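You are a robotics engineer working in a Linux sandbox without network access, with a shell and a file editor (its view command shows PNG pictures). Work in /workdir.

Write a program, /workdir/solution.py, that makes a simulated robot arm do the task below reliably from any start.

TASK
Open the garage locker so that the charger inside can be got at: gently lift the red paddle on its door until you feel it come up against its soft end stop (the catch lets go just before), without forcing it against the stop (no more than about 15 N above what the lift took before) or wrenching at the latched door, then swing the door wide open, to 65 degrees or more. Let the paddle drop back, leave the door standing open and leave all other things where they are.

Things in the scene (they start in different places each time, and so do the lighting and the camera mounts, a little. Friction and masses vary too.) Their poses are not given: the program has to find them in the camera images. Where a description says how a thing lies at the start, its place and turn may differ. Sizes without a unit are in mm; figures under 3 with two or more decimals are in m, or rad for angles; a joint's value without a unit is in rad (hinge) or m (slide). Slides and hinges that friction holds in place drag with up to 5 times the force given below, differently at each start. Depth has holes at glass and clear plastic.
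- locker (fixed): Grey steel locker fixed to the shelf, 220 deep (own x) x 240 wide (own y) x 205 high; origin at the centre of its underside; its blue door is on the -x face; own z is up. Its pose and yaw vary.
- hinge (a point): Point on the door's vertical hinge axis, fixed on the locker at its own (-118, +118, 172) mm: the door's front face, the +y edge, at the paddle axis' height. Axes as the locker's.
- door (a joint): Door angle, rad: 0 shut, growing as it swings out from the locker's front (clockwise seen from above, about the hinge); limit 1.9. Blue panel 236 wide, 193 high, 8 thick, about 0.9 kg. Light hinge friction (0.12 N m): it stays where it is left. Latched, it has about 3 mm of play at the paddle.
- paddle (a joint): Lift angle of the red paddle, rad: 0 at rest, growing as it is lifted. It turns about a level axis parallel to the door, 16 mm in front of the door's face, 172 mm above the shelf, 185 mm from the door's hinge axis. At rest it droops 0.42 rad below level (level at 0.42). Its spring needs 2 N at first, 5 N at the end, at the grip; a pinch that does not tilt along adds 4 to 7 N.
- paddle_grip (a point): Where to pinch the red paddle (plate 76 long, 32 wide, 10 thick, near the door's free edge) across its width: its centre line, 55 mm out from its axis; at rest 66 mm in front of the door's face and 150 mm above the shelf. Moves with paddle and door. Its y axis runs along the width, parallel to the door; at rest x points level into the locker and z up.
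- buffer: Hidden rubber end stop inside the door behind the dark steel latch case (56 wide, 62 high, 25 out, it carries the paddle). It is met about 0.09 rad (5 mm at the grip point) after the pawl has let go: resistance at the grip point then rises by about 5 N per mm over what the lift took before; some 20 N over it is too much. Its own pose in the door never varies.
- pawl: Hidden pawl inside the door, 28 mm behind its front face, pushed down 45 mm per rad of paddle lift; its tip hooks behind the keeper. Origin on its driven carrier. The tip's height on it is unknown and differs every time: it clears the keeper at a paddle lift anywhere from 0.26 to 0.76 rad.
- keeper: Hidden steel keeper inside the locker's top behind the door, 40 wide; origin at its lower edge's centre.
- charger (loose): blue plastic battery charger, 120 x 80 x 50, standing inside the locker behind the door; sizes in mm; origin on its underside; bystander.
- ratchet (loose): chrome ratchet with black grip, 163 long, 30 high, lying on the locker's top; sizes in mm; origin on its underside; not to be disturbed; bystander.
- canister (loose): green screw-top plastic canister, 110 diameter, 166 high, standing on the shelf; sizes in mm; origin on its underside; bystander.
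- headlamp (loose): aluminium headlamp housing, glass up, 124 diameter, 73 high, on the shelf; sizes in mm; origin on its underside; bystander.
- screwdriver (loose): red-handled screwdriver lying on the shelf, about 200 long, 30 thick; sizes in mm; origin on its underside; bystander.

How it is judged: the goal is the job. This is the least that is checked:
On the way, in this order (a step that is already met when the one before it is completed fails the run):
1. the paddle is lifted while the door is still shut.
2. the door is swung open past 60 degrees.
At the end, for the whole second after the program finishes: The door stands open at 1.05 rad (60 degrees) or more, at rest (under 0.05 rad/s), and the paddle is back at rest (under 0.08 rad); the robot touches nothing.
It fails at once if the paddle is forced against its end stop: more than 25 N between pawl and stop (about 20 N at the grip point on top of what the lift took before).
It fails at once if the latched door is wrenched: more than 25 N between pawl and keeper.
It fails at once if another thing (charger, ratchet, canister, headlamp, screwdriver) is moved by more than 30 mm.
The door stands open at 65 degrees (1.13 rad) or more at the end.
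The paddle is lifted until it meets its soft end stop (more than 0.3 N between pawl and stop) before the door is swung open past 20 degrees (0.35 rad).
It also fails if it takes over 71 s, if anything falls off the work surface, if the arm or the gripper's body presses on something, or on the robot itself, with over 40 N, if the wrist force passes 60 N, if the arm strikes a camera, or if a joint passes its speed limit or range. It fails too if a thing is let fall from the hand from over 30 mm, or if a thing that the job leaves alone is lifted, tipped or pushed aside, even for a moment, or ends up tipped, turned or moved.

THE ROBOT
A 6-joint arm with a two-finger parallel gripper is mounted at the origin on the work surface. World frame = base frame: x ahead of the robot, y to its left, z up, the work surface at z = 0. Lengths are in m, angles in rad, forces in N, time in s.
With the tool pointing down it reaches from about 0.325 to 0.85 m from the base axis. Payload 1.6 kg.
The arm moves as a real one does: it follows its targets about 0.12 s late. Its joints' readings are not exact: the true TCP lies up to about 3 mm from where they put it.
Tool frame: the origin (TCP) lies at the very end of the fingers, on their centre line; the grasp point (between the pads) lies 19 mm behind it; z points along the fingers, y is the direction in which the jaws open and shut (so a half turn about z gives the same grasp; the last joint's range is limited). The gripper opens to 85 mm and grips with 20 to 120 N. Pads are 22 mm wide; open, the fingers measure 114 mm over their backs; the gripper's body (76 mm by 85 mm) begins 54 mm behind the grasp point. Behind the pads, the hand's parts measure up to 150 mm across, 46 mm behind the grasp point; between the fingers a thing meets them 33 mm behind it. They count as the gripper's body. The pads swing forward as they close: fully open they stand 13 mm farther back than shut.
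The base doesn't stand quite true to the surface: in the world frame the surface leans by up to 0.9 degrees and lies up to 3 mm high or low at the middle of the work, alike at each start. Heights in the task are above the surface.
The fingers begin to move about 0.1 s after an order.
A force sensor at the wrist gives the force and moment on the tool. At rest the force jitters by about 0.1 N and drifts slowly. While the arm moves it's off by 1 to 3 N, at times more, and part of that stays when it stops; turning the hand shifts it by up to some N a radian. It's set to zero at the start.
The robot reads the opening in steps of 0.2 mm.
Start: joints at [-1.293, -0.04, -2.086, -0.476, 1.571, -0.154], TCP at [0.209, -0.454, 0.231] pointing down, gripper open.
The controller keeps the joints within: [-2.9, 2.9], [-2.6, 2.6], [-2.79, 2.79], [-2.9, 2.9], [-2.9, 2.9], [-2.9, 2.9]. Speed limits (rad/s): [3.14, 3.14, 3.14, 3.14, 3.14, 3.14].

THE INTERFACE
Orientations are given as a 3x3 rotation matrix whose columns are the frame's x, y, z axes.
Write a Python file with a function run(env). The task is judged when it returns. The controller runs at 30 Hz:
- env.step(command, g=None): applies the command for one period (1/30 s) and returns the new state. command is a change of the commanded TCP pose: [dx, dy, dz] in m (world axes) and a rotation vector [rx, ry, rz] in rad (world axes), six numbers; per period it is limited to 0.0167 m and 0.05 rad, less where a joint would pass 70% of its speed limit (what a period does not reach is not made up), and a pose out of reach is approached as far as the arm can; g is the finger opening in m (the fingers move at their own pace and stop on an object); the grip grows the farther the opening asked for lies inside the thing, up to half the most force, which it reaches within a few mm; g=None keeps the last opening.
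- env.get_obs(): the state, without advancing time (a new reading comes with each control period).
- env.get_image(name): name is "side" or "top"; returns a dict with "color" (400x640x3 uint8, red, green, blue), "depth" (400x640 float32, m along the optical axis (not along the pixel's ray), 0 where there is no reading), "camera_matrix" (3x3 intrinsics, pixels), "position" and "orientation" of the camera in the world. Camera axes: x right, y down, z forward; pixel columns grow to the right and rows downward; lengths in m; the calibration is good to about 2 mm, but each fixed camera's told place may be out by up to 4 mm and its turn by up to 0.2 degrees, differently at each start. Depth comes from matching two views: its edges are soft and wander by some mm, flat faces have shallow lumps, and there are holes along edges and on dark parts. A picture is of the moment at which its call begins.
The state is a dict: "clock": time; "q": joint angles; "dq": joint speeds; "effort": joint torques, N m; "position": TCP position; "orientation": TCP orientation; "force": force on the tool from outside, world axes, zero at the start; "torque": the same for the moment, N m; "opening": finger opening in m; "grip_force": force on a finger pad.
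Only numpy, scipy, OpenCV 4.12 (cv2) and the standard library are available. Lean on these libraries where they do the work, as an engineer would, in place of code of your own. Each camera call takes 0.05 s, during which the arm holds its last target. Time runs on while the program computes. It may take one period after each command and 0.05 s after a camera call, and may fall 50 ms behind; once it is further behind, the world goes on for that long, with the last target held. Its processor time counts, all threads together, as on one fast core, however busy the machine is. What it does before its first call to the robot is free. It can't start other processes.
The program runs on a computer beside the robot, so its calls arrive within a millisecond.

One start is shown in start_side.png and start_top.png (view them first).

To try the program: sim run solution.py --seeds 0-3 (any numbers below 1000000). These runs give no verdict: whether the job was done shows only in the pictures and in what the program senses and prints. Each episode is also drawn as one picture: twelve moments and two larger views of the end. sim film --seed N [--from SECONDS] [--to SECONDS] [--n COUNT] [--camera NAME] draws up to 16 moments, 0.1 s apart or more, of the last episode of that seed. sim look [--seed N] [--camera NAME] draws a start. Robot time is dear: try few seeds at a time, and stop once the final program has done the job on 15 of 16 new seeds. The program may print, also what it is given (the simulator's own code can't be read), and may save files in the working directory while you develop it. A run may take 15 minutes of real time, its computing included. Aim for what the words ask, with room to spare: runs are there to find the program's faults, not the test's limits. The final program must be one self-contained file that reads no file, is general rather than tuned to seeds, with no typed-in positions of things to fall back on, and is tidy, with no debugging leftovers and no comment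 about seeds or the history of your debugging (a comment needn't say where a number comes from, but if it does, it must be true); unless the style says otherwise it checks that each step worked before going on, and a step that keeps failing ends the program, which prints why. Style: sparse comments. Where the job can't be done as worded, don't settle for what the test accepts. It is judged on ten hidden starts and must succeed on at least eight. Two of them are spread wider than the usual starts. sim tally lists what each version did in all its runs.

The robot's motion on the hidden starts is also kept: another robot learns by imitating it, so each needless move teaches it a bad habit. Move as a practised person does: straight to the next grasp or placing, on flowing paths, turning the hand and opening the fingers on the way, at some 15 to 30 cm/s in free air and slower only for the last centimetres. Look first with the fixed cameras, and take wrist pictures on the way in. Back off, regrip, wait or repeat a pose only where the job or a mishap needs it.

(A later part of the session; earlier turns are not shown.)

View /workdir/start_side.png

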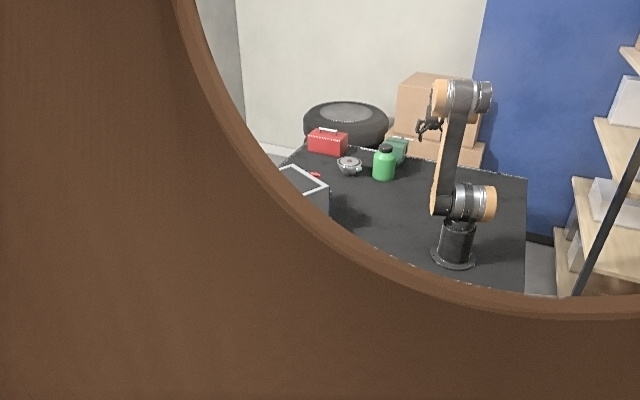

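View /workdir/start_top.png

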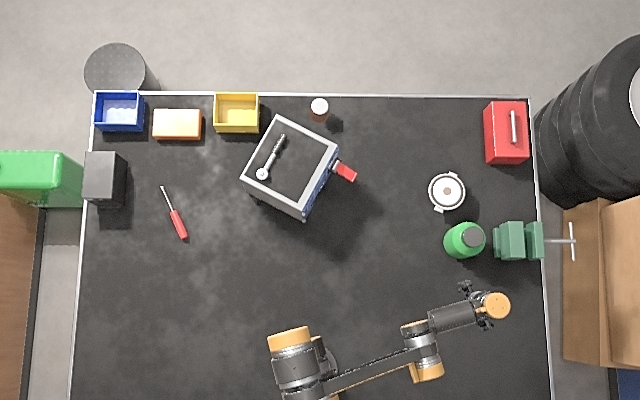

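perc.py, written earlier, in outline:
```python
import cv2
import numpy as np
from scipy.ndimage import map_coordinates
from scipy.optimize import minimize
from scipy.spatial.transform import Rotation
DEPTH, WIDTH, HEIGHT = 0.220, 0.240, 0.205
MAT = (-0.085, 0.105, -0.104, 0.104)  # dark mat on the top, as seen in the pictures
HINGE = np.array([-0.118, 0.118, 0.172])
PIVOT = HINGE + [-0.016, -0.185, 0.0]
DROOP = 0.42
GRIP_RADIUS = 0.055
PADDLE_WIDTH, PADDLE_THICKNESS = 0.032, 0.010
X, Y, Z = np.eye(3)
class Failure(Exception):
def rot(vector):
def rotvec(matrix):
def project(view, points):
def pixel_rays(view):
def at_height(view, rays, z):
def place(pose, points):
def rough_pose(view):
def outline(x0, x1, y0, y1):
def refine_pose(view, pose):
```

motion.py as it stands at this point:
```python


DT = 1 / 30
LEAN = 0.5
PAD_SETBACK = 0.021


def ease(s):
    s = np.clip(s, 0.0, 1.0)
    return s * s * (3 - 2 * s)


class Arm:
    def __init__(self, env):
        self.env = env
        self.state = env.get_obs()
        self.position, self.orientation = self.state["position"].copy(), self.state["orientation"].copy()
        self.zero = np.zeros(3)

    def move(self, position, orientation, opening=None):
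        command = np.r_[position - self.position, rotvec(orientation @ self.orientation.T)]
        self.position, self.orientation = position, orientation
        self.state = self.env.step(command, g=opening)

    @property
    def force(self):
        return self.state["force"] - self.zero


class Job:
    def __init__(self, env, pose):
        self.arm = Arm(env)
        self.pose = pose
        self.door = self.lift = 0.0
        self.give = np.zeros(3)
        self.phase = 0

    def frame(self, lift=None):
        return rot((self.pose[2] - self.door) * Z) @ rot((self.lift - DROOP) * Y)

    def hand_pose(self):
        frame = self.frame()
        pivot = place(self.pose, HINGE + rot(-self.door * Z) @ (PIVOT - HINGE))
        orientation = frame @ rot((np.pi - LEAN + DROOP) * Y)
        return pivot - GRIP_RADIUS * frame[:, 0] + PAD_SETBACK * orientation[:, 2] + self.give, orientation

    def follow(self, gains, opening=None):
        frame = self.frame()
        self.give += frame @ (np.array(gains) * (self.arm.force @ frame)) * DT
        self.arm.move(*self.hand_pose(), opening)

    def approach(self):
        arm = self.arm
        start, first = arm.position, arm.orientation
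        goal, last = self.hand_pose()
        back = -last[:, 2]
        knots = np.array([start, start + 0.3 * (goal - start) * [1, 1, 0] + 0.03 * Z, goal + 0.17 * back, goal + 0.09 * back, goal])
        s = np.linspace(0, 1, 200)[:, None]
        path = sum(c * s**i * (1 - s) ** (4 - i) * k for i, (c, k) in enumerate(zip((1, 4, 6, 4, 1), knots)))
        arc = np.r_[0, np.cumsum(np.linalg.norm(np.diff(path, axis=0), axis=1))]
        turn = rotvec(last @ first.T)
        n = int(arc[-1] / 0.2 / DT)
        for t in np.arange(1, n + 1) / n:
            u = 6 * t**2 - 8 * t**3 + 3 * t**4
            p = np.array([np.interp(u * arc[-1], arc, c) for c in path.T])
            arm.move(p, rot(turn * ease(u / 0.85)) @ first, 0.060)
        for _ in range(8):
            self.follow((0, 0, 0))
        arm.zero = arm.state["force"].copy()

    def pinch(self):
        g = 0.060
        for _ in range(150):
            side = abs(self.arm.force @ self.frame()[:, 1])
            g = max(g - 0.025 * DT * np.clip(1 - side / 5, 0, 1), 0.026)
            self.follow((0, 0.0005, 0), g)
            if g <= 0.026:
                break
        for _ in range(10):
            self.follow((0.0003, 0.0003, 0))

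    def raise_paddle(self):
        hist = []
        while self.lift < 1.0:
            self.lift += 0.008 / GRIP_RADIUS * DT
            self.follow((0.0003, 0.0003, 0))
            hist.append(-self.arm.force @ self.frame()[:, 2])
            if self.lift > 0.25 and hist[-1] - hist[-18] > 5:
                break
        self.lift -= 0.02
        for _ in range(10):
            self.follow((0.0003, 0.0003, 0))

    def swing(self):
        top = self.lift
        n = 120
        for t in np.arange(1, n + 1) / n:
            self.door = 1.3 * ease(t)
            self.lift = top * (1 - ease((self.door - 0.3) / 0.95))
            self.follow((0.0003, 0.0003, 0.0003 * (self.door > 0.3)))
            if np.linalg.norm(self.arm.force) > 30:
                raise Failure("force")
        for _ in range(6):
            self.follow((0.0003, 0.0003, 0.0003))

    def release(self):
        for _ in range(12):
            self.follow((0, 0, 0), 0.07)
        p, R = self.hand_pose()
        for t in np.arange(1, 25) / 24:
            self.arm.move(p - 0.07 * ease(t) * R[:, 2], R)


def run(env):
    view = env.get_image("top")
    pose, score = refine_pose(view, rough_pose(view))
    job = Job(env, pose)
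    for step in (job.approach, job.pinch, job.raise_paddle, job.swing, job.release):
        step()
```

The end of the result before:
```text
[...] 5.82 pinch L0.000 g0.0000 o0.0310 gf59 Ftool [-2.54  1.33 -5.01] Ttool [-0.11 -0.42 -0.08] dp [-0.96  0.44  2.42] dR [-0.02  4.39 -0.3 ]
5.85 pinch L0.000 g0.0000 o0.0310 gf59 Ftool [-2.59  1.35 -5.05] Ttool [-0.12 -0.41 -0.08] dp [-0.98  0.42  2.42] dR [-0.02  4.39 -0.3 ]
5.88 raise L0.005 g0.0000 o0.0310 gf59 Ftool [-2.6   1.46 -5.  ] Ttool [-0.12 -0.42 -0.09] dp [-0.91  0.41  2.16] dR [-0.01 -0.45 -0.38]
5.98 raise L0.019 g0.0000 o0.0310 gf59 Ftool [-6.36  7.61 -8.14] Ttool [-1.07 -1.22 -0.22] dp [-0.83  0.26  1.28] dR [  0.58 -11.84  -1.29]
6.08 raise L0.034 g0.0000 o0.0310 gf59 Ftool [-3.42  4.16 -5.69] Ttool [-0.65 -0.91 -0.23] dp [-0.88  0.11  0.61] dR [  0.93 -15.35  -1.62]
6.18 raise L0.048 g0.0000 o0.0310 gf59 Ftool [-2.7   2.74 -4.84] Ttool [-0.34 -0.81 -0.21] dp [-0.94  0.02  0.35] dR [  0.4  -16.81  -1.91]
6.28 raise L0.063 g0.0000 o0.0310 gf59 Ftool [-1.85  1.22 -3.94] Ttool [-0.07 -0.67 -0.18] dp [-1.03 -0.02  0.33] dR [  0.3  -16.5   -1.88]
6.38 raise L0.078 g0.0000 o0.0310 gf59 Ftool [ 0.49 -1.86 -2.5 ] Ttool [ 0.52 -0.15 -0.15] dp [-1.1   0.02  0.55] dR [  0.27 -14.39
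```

```bash
cd /workdir; python3 - <<'E'
s=open('motion.py').read()
a=s.index("    def pinch");b=s.index("    def swing")
s=s[:a]+'''    def pinch(self):
        arm, side = self.arm, self.frame()[:, 1]
        g = 0.060
        while abs(arm.force @ side) < 1.5 and arm.state["grip_force"] < 1:
            g -= np.interp(g, [0.042, 0.054], [0.012, 0.030]) * DT
            self.follow((0, 0, 0), g)
        shift = np.sign(arm.force @ side) * max(arm.state["opening"] - PADDLE_WIDTH, 0) / 2
        print("shift", shift)
        w = arm.state["opening"]
        for i in range(12):
            self.give += side * shift * (i < 4) / 4
            self.follow((0, 0, 0), w + (PADDLE_WIDTH + 0.0006 - w) * ease((i - 2) / 9))
        g = PADDLE_WIDTH + 0.0006
        for _ in range(60):
            g -= 0.0002 * (20 - arm.state["grip_force"]) / 20
            self.follow((0.0003, 0.0004, 0), g)
            if arm.state["grip_force"] > 16:
                break

    def raise_paddle(self):
        hist = []
        while self.lift < 1.0:
            self.lift += 0.008 / GRIP_RADIUS * DT
            self.follow((0.0003, 0.0003, 0))
            hist.append(-self.arm.force @ self.frame()[:, 2])
            if self.lift > 0.25 and hist[-1] - np.median(hist[-45:-15]) > 10:
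                break
        for _ in range(10):
            self.follow((0.0003, 0.0003, 0))
        for _ in range(10):
            self.lift -= 0.004
            self.follow((0.0003, 0.0003, 0))

'''+s[b:]
s=s.replace("> 30:","> 22:")
open('motion.py','w').write(s)
E
cat perc.py motion.py logwrap.py > dev.py; sim run dev.py --seeds 0-1; python3 plot.py 7dc8f4 fb0a41
```

View /workdir/m.png

```text
seed 0: ran (18.73 s)
  peaks (forces smoothed over 0.04 s; joint_speed as a share of its limit): {'wrist_N': 16.18, 'joint_speed': 0.31}
  printed:
    shift 0.005204
    log 7dc8f4
seed 1: stopped at 10.68 s: the program stopped with an error, or used up its computing time (10.68 s, 0.05 s of it while the program computed)
  peaks (forces smoothed over 0.04 s; joint_speed as a share of its limit): {'wrist_N': 25.8, 'joint_speed': 0.23}
  printed:
    Traceback (most recent call last):
      File "/workdir/dev.py", line 259, in run
        _run(W())
        ~~~~^^^^^
      File "/workdir/dev.py", line 238, in run
        step()
        ~~~~^^
      File "/workdir/dev.py", line 221, in swing
        raise Failure("force")
    program.Failure: force
    shift -0.0016129999999999999
    log fb0a41
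seed 0 drawn, picture: /workdir/pics/film_16_0.png
seed 1 drawn, picture: /workdir/pics/film_16_1.png
2 run
```

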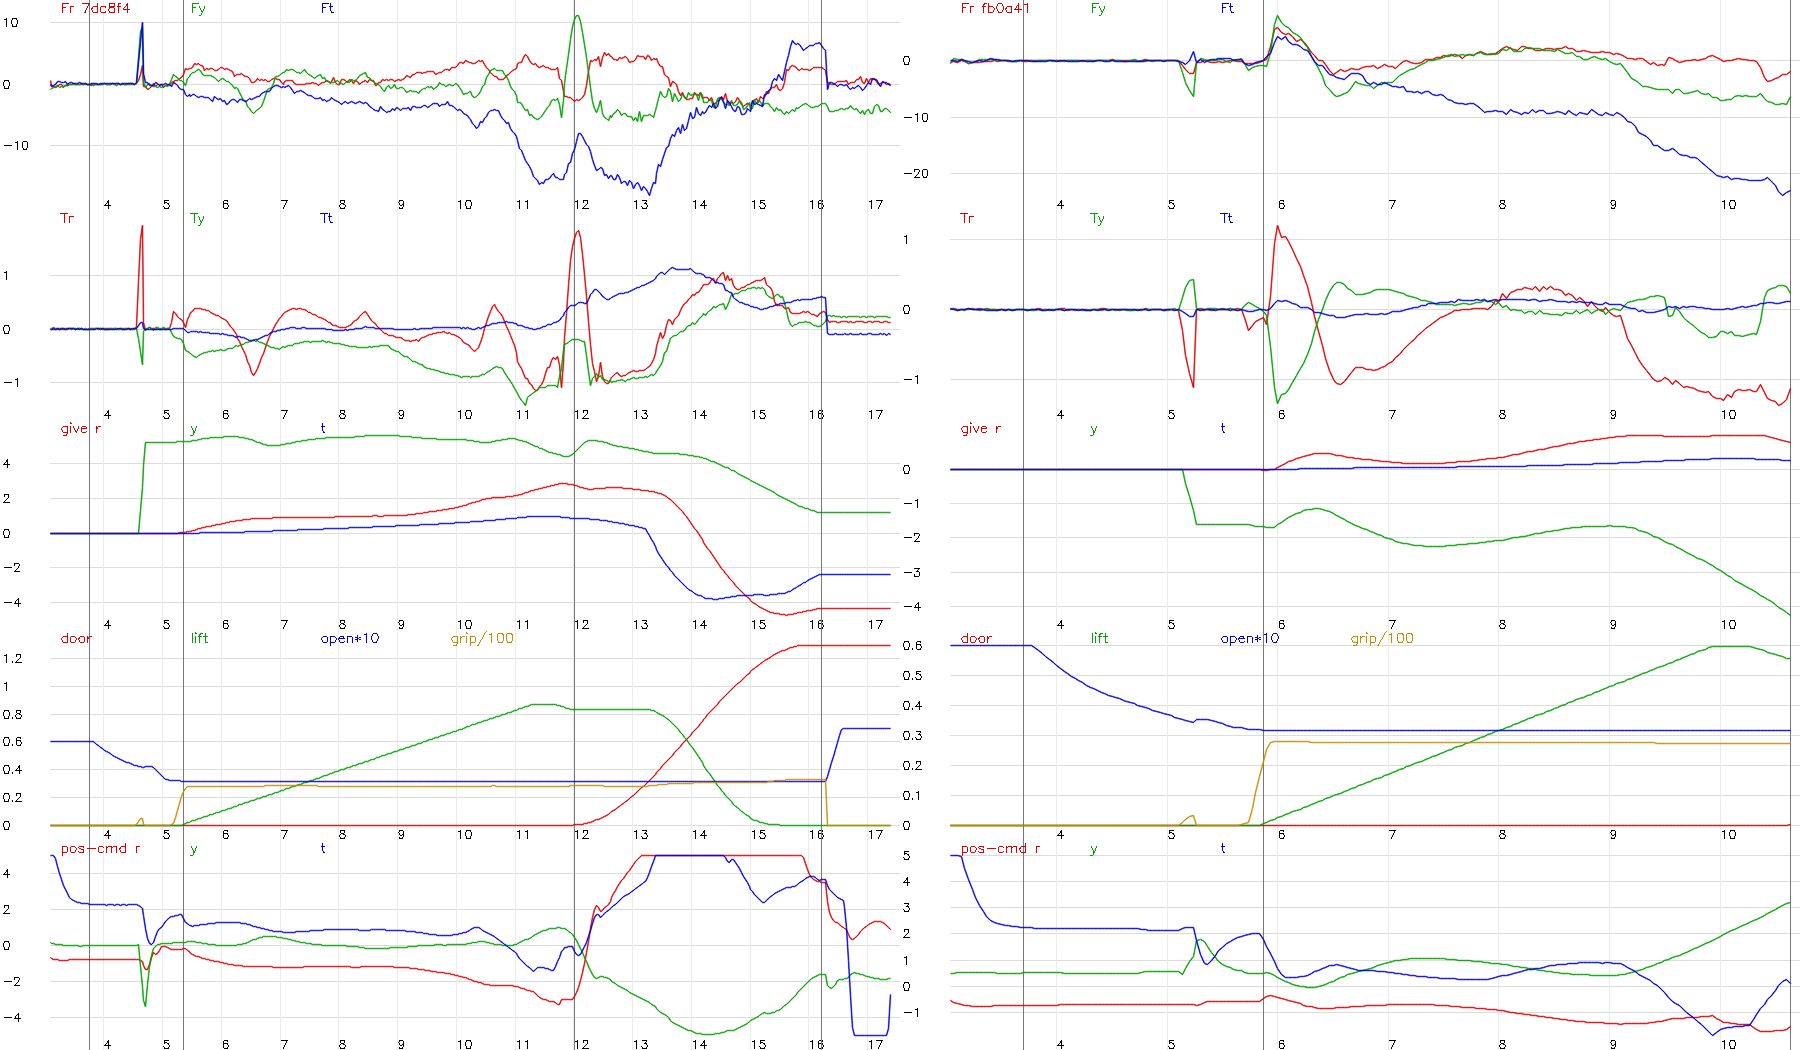

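```bash
cd /workdir; cat > kin.py <<'E'
import pickle,numpy as np
from perc import *
from scipy.optimize import least_squares
np.set_printoptions(precision=4,suppress=True,linewidth=200)
def fk(q,p,sg):
    h,a2,a3,d4,d5,d6,a1=p
    R=rot(q[0]*Z);x=h*Z+R@(a1*X)
    R=R@rot(sg[0]*q[1]*Y);x=x+R@(a2*Z)
    R=R@rot(sg[1]*q[2]*Y);x=x+R@(a3*Z)
    R=R@rot(sg[2]*q[3]*Y);x=x+R@(d4*Y+d5*Z)
    R=R@rot(sg[3]*q[4]*Z);x=x+R@(sg[5]*d6*Y)
    R=R@rot(sg[4]*q[5]*Y)
    return x,R
if __name__=='__main__':
  import itertools
  L,_=pickle.load(open('data/log_7dc8f4.pkl','rb'));L=L[::15]
  res=[]
  for sg in itertools.product((1,-1),repeat=5):
    sg=sg+(1,)
    Rs=[fk(l['q'],np.ones(7),sg)[1].T@l['orientation'] for l in L]
    res.append((np.std(Rs,0).max(),sg,Rs[0]))
  res.sort(key=lambda r:r[0])
  for r in res[:2]:print(r)
  sg=res[0][1]
  f=least_squares(lambda p:np.concatenate([fk(l['q'],p,sg)[0]-l['position'] for l in L]),np.ones(7)*.2);print(f.x,abs(f.fun).max())
E
python3 kin.py; python3 - <<'E'
import pickle,numpy as np
np.set_printoptions(precision=1,suppress=True,linewidth=200)
L,_=pickle.load(open('/workdir/data/log_fb0a41.pkl','rb'))
for l in L[160::4]: print(f"{l['clock']:.2f} {l['lift']:.3f}",l['dq']*1e3,l['effort'],(l['force']-l['zero'])@l['frame'])
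E
```

```text
(np.float64(2.283006065522003e-16), (1, -1, 1, 1, -1, 1), array([[ 0., -1.,  0.],
       [ 0.,  0., -1.],
       [ 1.,  0.,  0.]]))
(np.float64(0.21952757170975118), (-1, 1, -1, -1, -1, 1), array([[-0.    ,  1.    , -0.0014],
       [-0.0093, -0.0014, -1.    ],
       [-1.    ,  0.    ,  0.0093]]))
[ 0.2438  0.3672  0.3435  0.0766  0.2033 -0.2221  0.    ] 6.3003491312940696e-12
5.47 0.000 [ 0.6  1.6 13.6  5.2 -0.5  0.3] [  1.4 -25.3  19.   -2.8   0.2   0.3] [-0.1  0.2  0.3]
5.60 0.000 [-0.4  0.5  5.1  1.3  0.6  0.6] [  1.4 -25.3  19.1  -2.8   0.    0.3] [-0.   0.2  0.1]
5.73 0.000 [ 1.7  1.7  3.4  0.7 -1.7  0.2] [  1.1 -25.8  18.9  -2.7  -0.1   0.3] [-0.5 -1.7 -0.8]
5.87 0.005 [ 0.6  0.2 -0.  -0.6 -5.5  0.6] [  1.2 -25.9  18.8  -2.9  -0.1   0.3] [-0.  -0.8 -0. ]
6.00 0.024 [  24.5  -24.9  -51.7 -101.3  -85.4   50.9] [  0.7 -34.2  13.7  -5.9  -0.3   0.4] [5.9 8.1 4.3]
6.13 0.044 [  26.4  -41.2  -67.5 -131.2 -107.2   59.2] [  0.9 -34.6  13.5  -5.5  -0.3   0.3] [4.2 5.  2.9]
6.27 0.063 [  29.1  -46.   -74.8 -143.1 -115.    65.7] [  0.9 -35.7  13.2  -5.   -0.3   0.3] [2.5 2.3 1.9]
6.40 0.082 [  29.3  -43.2  -68.9 -134.8 -116.7   69.1] [  0.8 -37.3  12.7  -4.3  -0.3   0.3] [ 0.1 -2.9 -0.8]
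6.53 0.102 [  30.2  -35.7  -59.4 -122.7 -115.9   58.6] [  0.7 -38.4  12.5  -3.9  -0.3   0.3] [-2.  -6.3 -2.9]
6.67 0.121 [  30.7  -30.9  -54.6 -114.3 -114.8   56. ] [  0.6 -38.4  12.9  -4.2  -0.3   0.4] [-1.3 -4.7 -2.3]
6.80 0.141 [  30.8  -32.9  -56.6 -115.8 -113.6   55.7] [  0.6 -38.5  13.2  -4.4  -0.3   0.3] [-1.  -4.3 -3.9]
6.93 0.160 [  32.   -31.9  -54.7 -112.9 -115.7   53.5] [  0.6 -39.1  13.6  -4.6  -0.3   0.3] [-1.  -3.9 -4.2]
7.07 0.179 [  31.6  -30.6  -53.4 -110.6 -114.7   53.4] [  0.5 -39.4  14.2  -4.9  -0.2   0.4] [-1.3 -3.4 -4.6]
7.20 0.199 [  33.5  -29.5  -53.  -111.6 -115.5   53. ] [  0.5 -39.7  14.9  -5.3  -0.1   0.4] [-0.2 -1.5 -5.4]
7.33 0.218 [  33.5  -30.3  -53.6 -110.5 -117.1   50.2] [  0.4 -40.   15.5  -5.7  -0.1   0.4] [ 0.2 -0.3 -5.5]
7.47 0.238 [  34.   -28.7  -53.7 -109.8 -117.9   49.6] [  0.4 -40.4  16.1  -6.1  -0.    0.5] [ 0.5  0.3 -6. ]
7.60 0.257 [  34.7  -28.3  -52.9 -109.2 -118.7   48.2] [  0.3 -41.   16.7  -6.4   0.    0.5] [ 1.   0.8 -7.3]
7.73 0.276 [  35.   -28.1  -52.5 -108.6 -118.7   47.5] [  0.3 -41.6  17.2  -6.6   0.1   0.5] [ 1.   1.1 -7.5]
7.87 0.296 [  34.9  -27.4  -52.5 -108.3 -121.2   46.8] [  0.2 -42.2  17.6  -6.9   0.1   0.5] [ 1.3  1.2 -9.2]
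8.00 0.315 [  35.9  -27.4  -51.3 -105.2 -121.4   46.4] [  0.2 -42.3  18.   -7.1   0.1   0.5] [ 1.7  1.3 -9. ]
8.13 0.335 [  36.   -26.8  -51.2 -105.6 -121.6   44.3] [  0.3 -42.3  18.1  -7.3   0.1   0.5] [ 2.   1.6 -9. ]
8.27 0.354 [  37.   -25.3  -51.8 -104.6 -122.6   45.1] [  0.3 -42.2  18.2  -7.4   0.1   0.5] [ 2.1  2.4 -9.4]
8.40 0.373 [  37.8  -26.   -50.6 -102.1 -124.9   43.5] [  0.4 -42.1  18.2  -7.4   0.    0.5] [ 2.1  1.8 -8.9]
8.53 0.393 [  37.6  -23.9  -48.9 -101.4 -122.9   42.1] [  0.5 -42.2  18.1  -7.4   0.    0.5] [ 2.2  1.9 -9. ]
8.67 0.412 [  38.9  -22.4  -48.8 -100.  -125.4   43.3] [  0.5 -42.   17.9  -7.3  -0.    0.5] [ 2.1  1.4 -9.3]
8.80 0.432 [  39.6  -20.   -47.7  -98.7 -125.8   40.9] [  0.7 -42.2  17.8  -7.2  -0.    0.4] [ 1.6  0.2 -9.5]
8.93 0.451 [  39.5  -19.9  -46.8  -98.1 -125.6   40.4] [  0.8 -42.2  17.6  -7.1  -0.1   0.4] [ 1.6  0.2 -9.7]
9.07 0.470 [  40.3  -18.8  -45.6  -96.9 -126.4   39.3] [  0.8 -42.1  17.4  -7.   -0.1   0.4] [ 1.3 -0.7 -9.2]
9.20 0.490 [  39.9  -13.5  -43.5  -93.5 -126.9   39.1] [  1.1 -43.3  17.4  -7.   -0.2   0.4] [  0.4  -3.1 -10.9]
9.33 0.509 [  40.2  -11.6  -42.2  -90.8 -128.1   39.2] [  1.4 -44.6  17.6  -7.   -0.3   0.4] [ -0.2  -4.5 -13.4]
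9.47 0.528 [  32.6   -9.8  -40.4  -86.  -105.4   35.4] [  1.7 -45.7  18.   -7.2  -0.3   0.4] [ -0.7  -5.2 -15.5]
9.60 0.548 [  44.    -8.8  -37.3  -86.7 -139.3   38. ] [  1.6 -46.4  18.5  -7.5  -0.5   0.5] [ -0.   -5.2 -15.9]
9.73 0.567 [  40.8   -7.3  -37.5  -85.2 -127.5   36.8] [  1.7 -47.2  18.9  -7.8  -0.8   0.5] [  0.1  -5.6 -17. ]
9.87 0.587 [  40.4   -5.   -38.   -85.1 -128.6   36.2] [  1.7 -48.1  19.3  -8.1  -1.    0.5] [  0.3  -6.  -18.5]
10.00 0.596 [ 29.1  -1.3 -23.9 -57.2 -93.7  26. ] [  1.7 -49.2  19.8  -8.3  -1.    0.5] [  0.2  -7.  -20.5]
10.13 0.596 [  4.3   0.1  -0.9  -3.7 -15.3   5.2] [  2.1 -47.8  20.3  -8.6  -1.    0.5] [  0.3  -6.3 -20.9]
10.27 0.596 [-0.   0.3 -0.  -0.9 -3.3  1.6] [  2.3 -46.2  21.6  -8.6  -1.    0.5] [  0.1  -6.4 -21.2]
10.40 0.580 [-18.8  -0.4   4.8  23.5  60.1  -0.4] [ -0.1 -42.4  27.   -6.    0.3  -0. ] [ -3.   -6.7 -20.9]
10.53 0.564 [-31.2   0.4  34.2  77.5  99.5 -27.3] [  0.1 -37.   27.4  -6.2   0.4  -0.2] [ -2.9  -7.7 -23. ]
```

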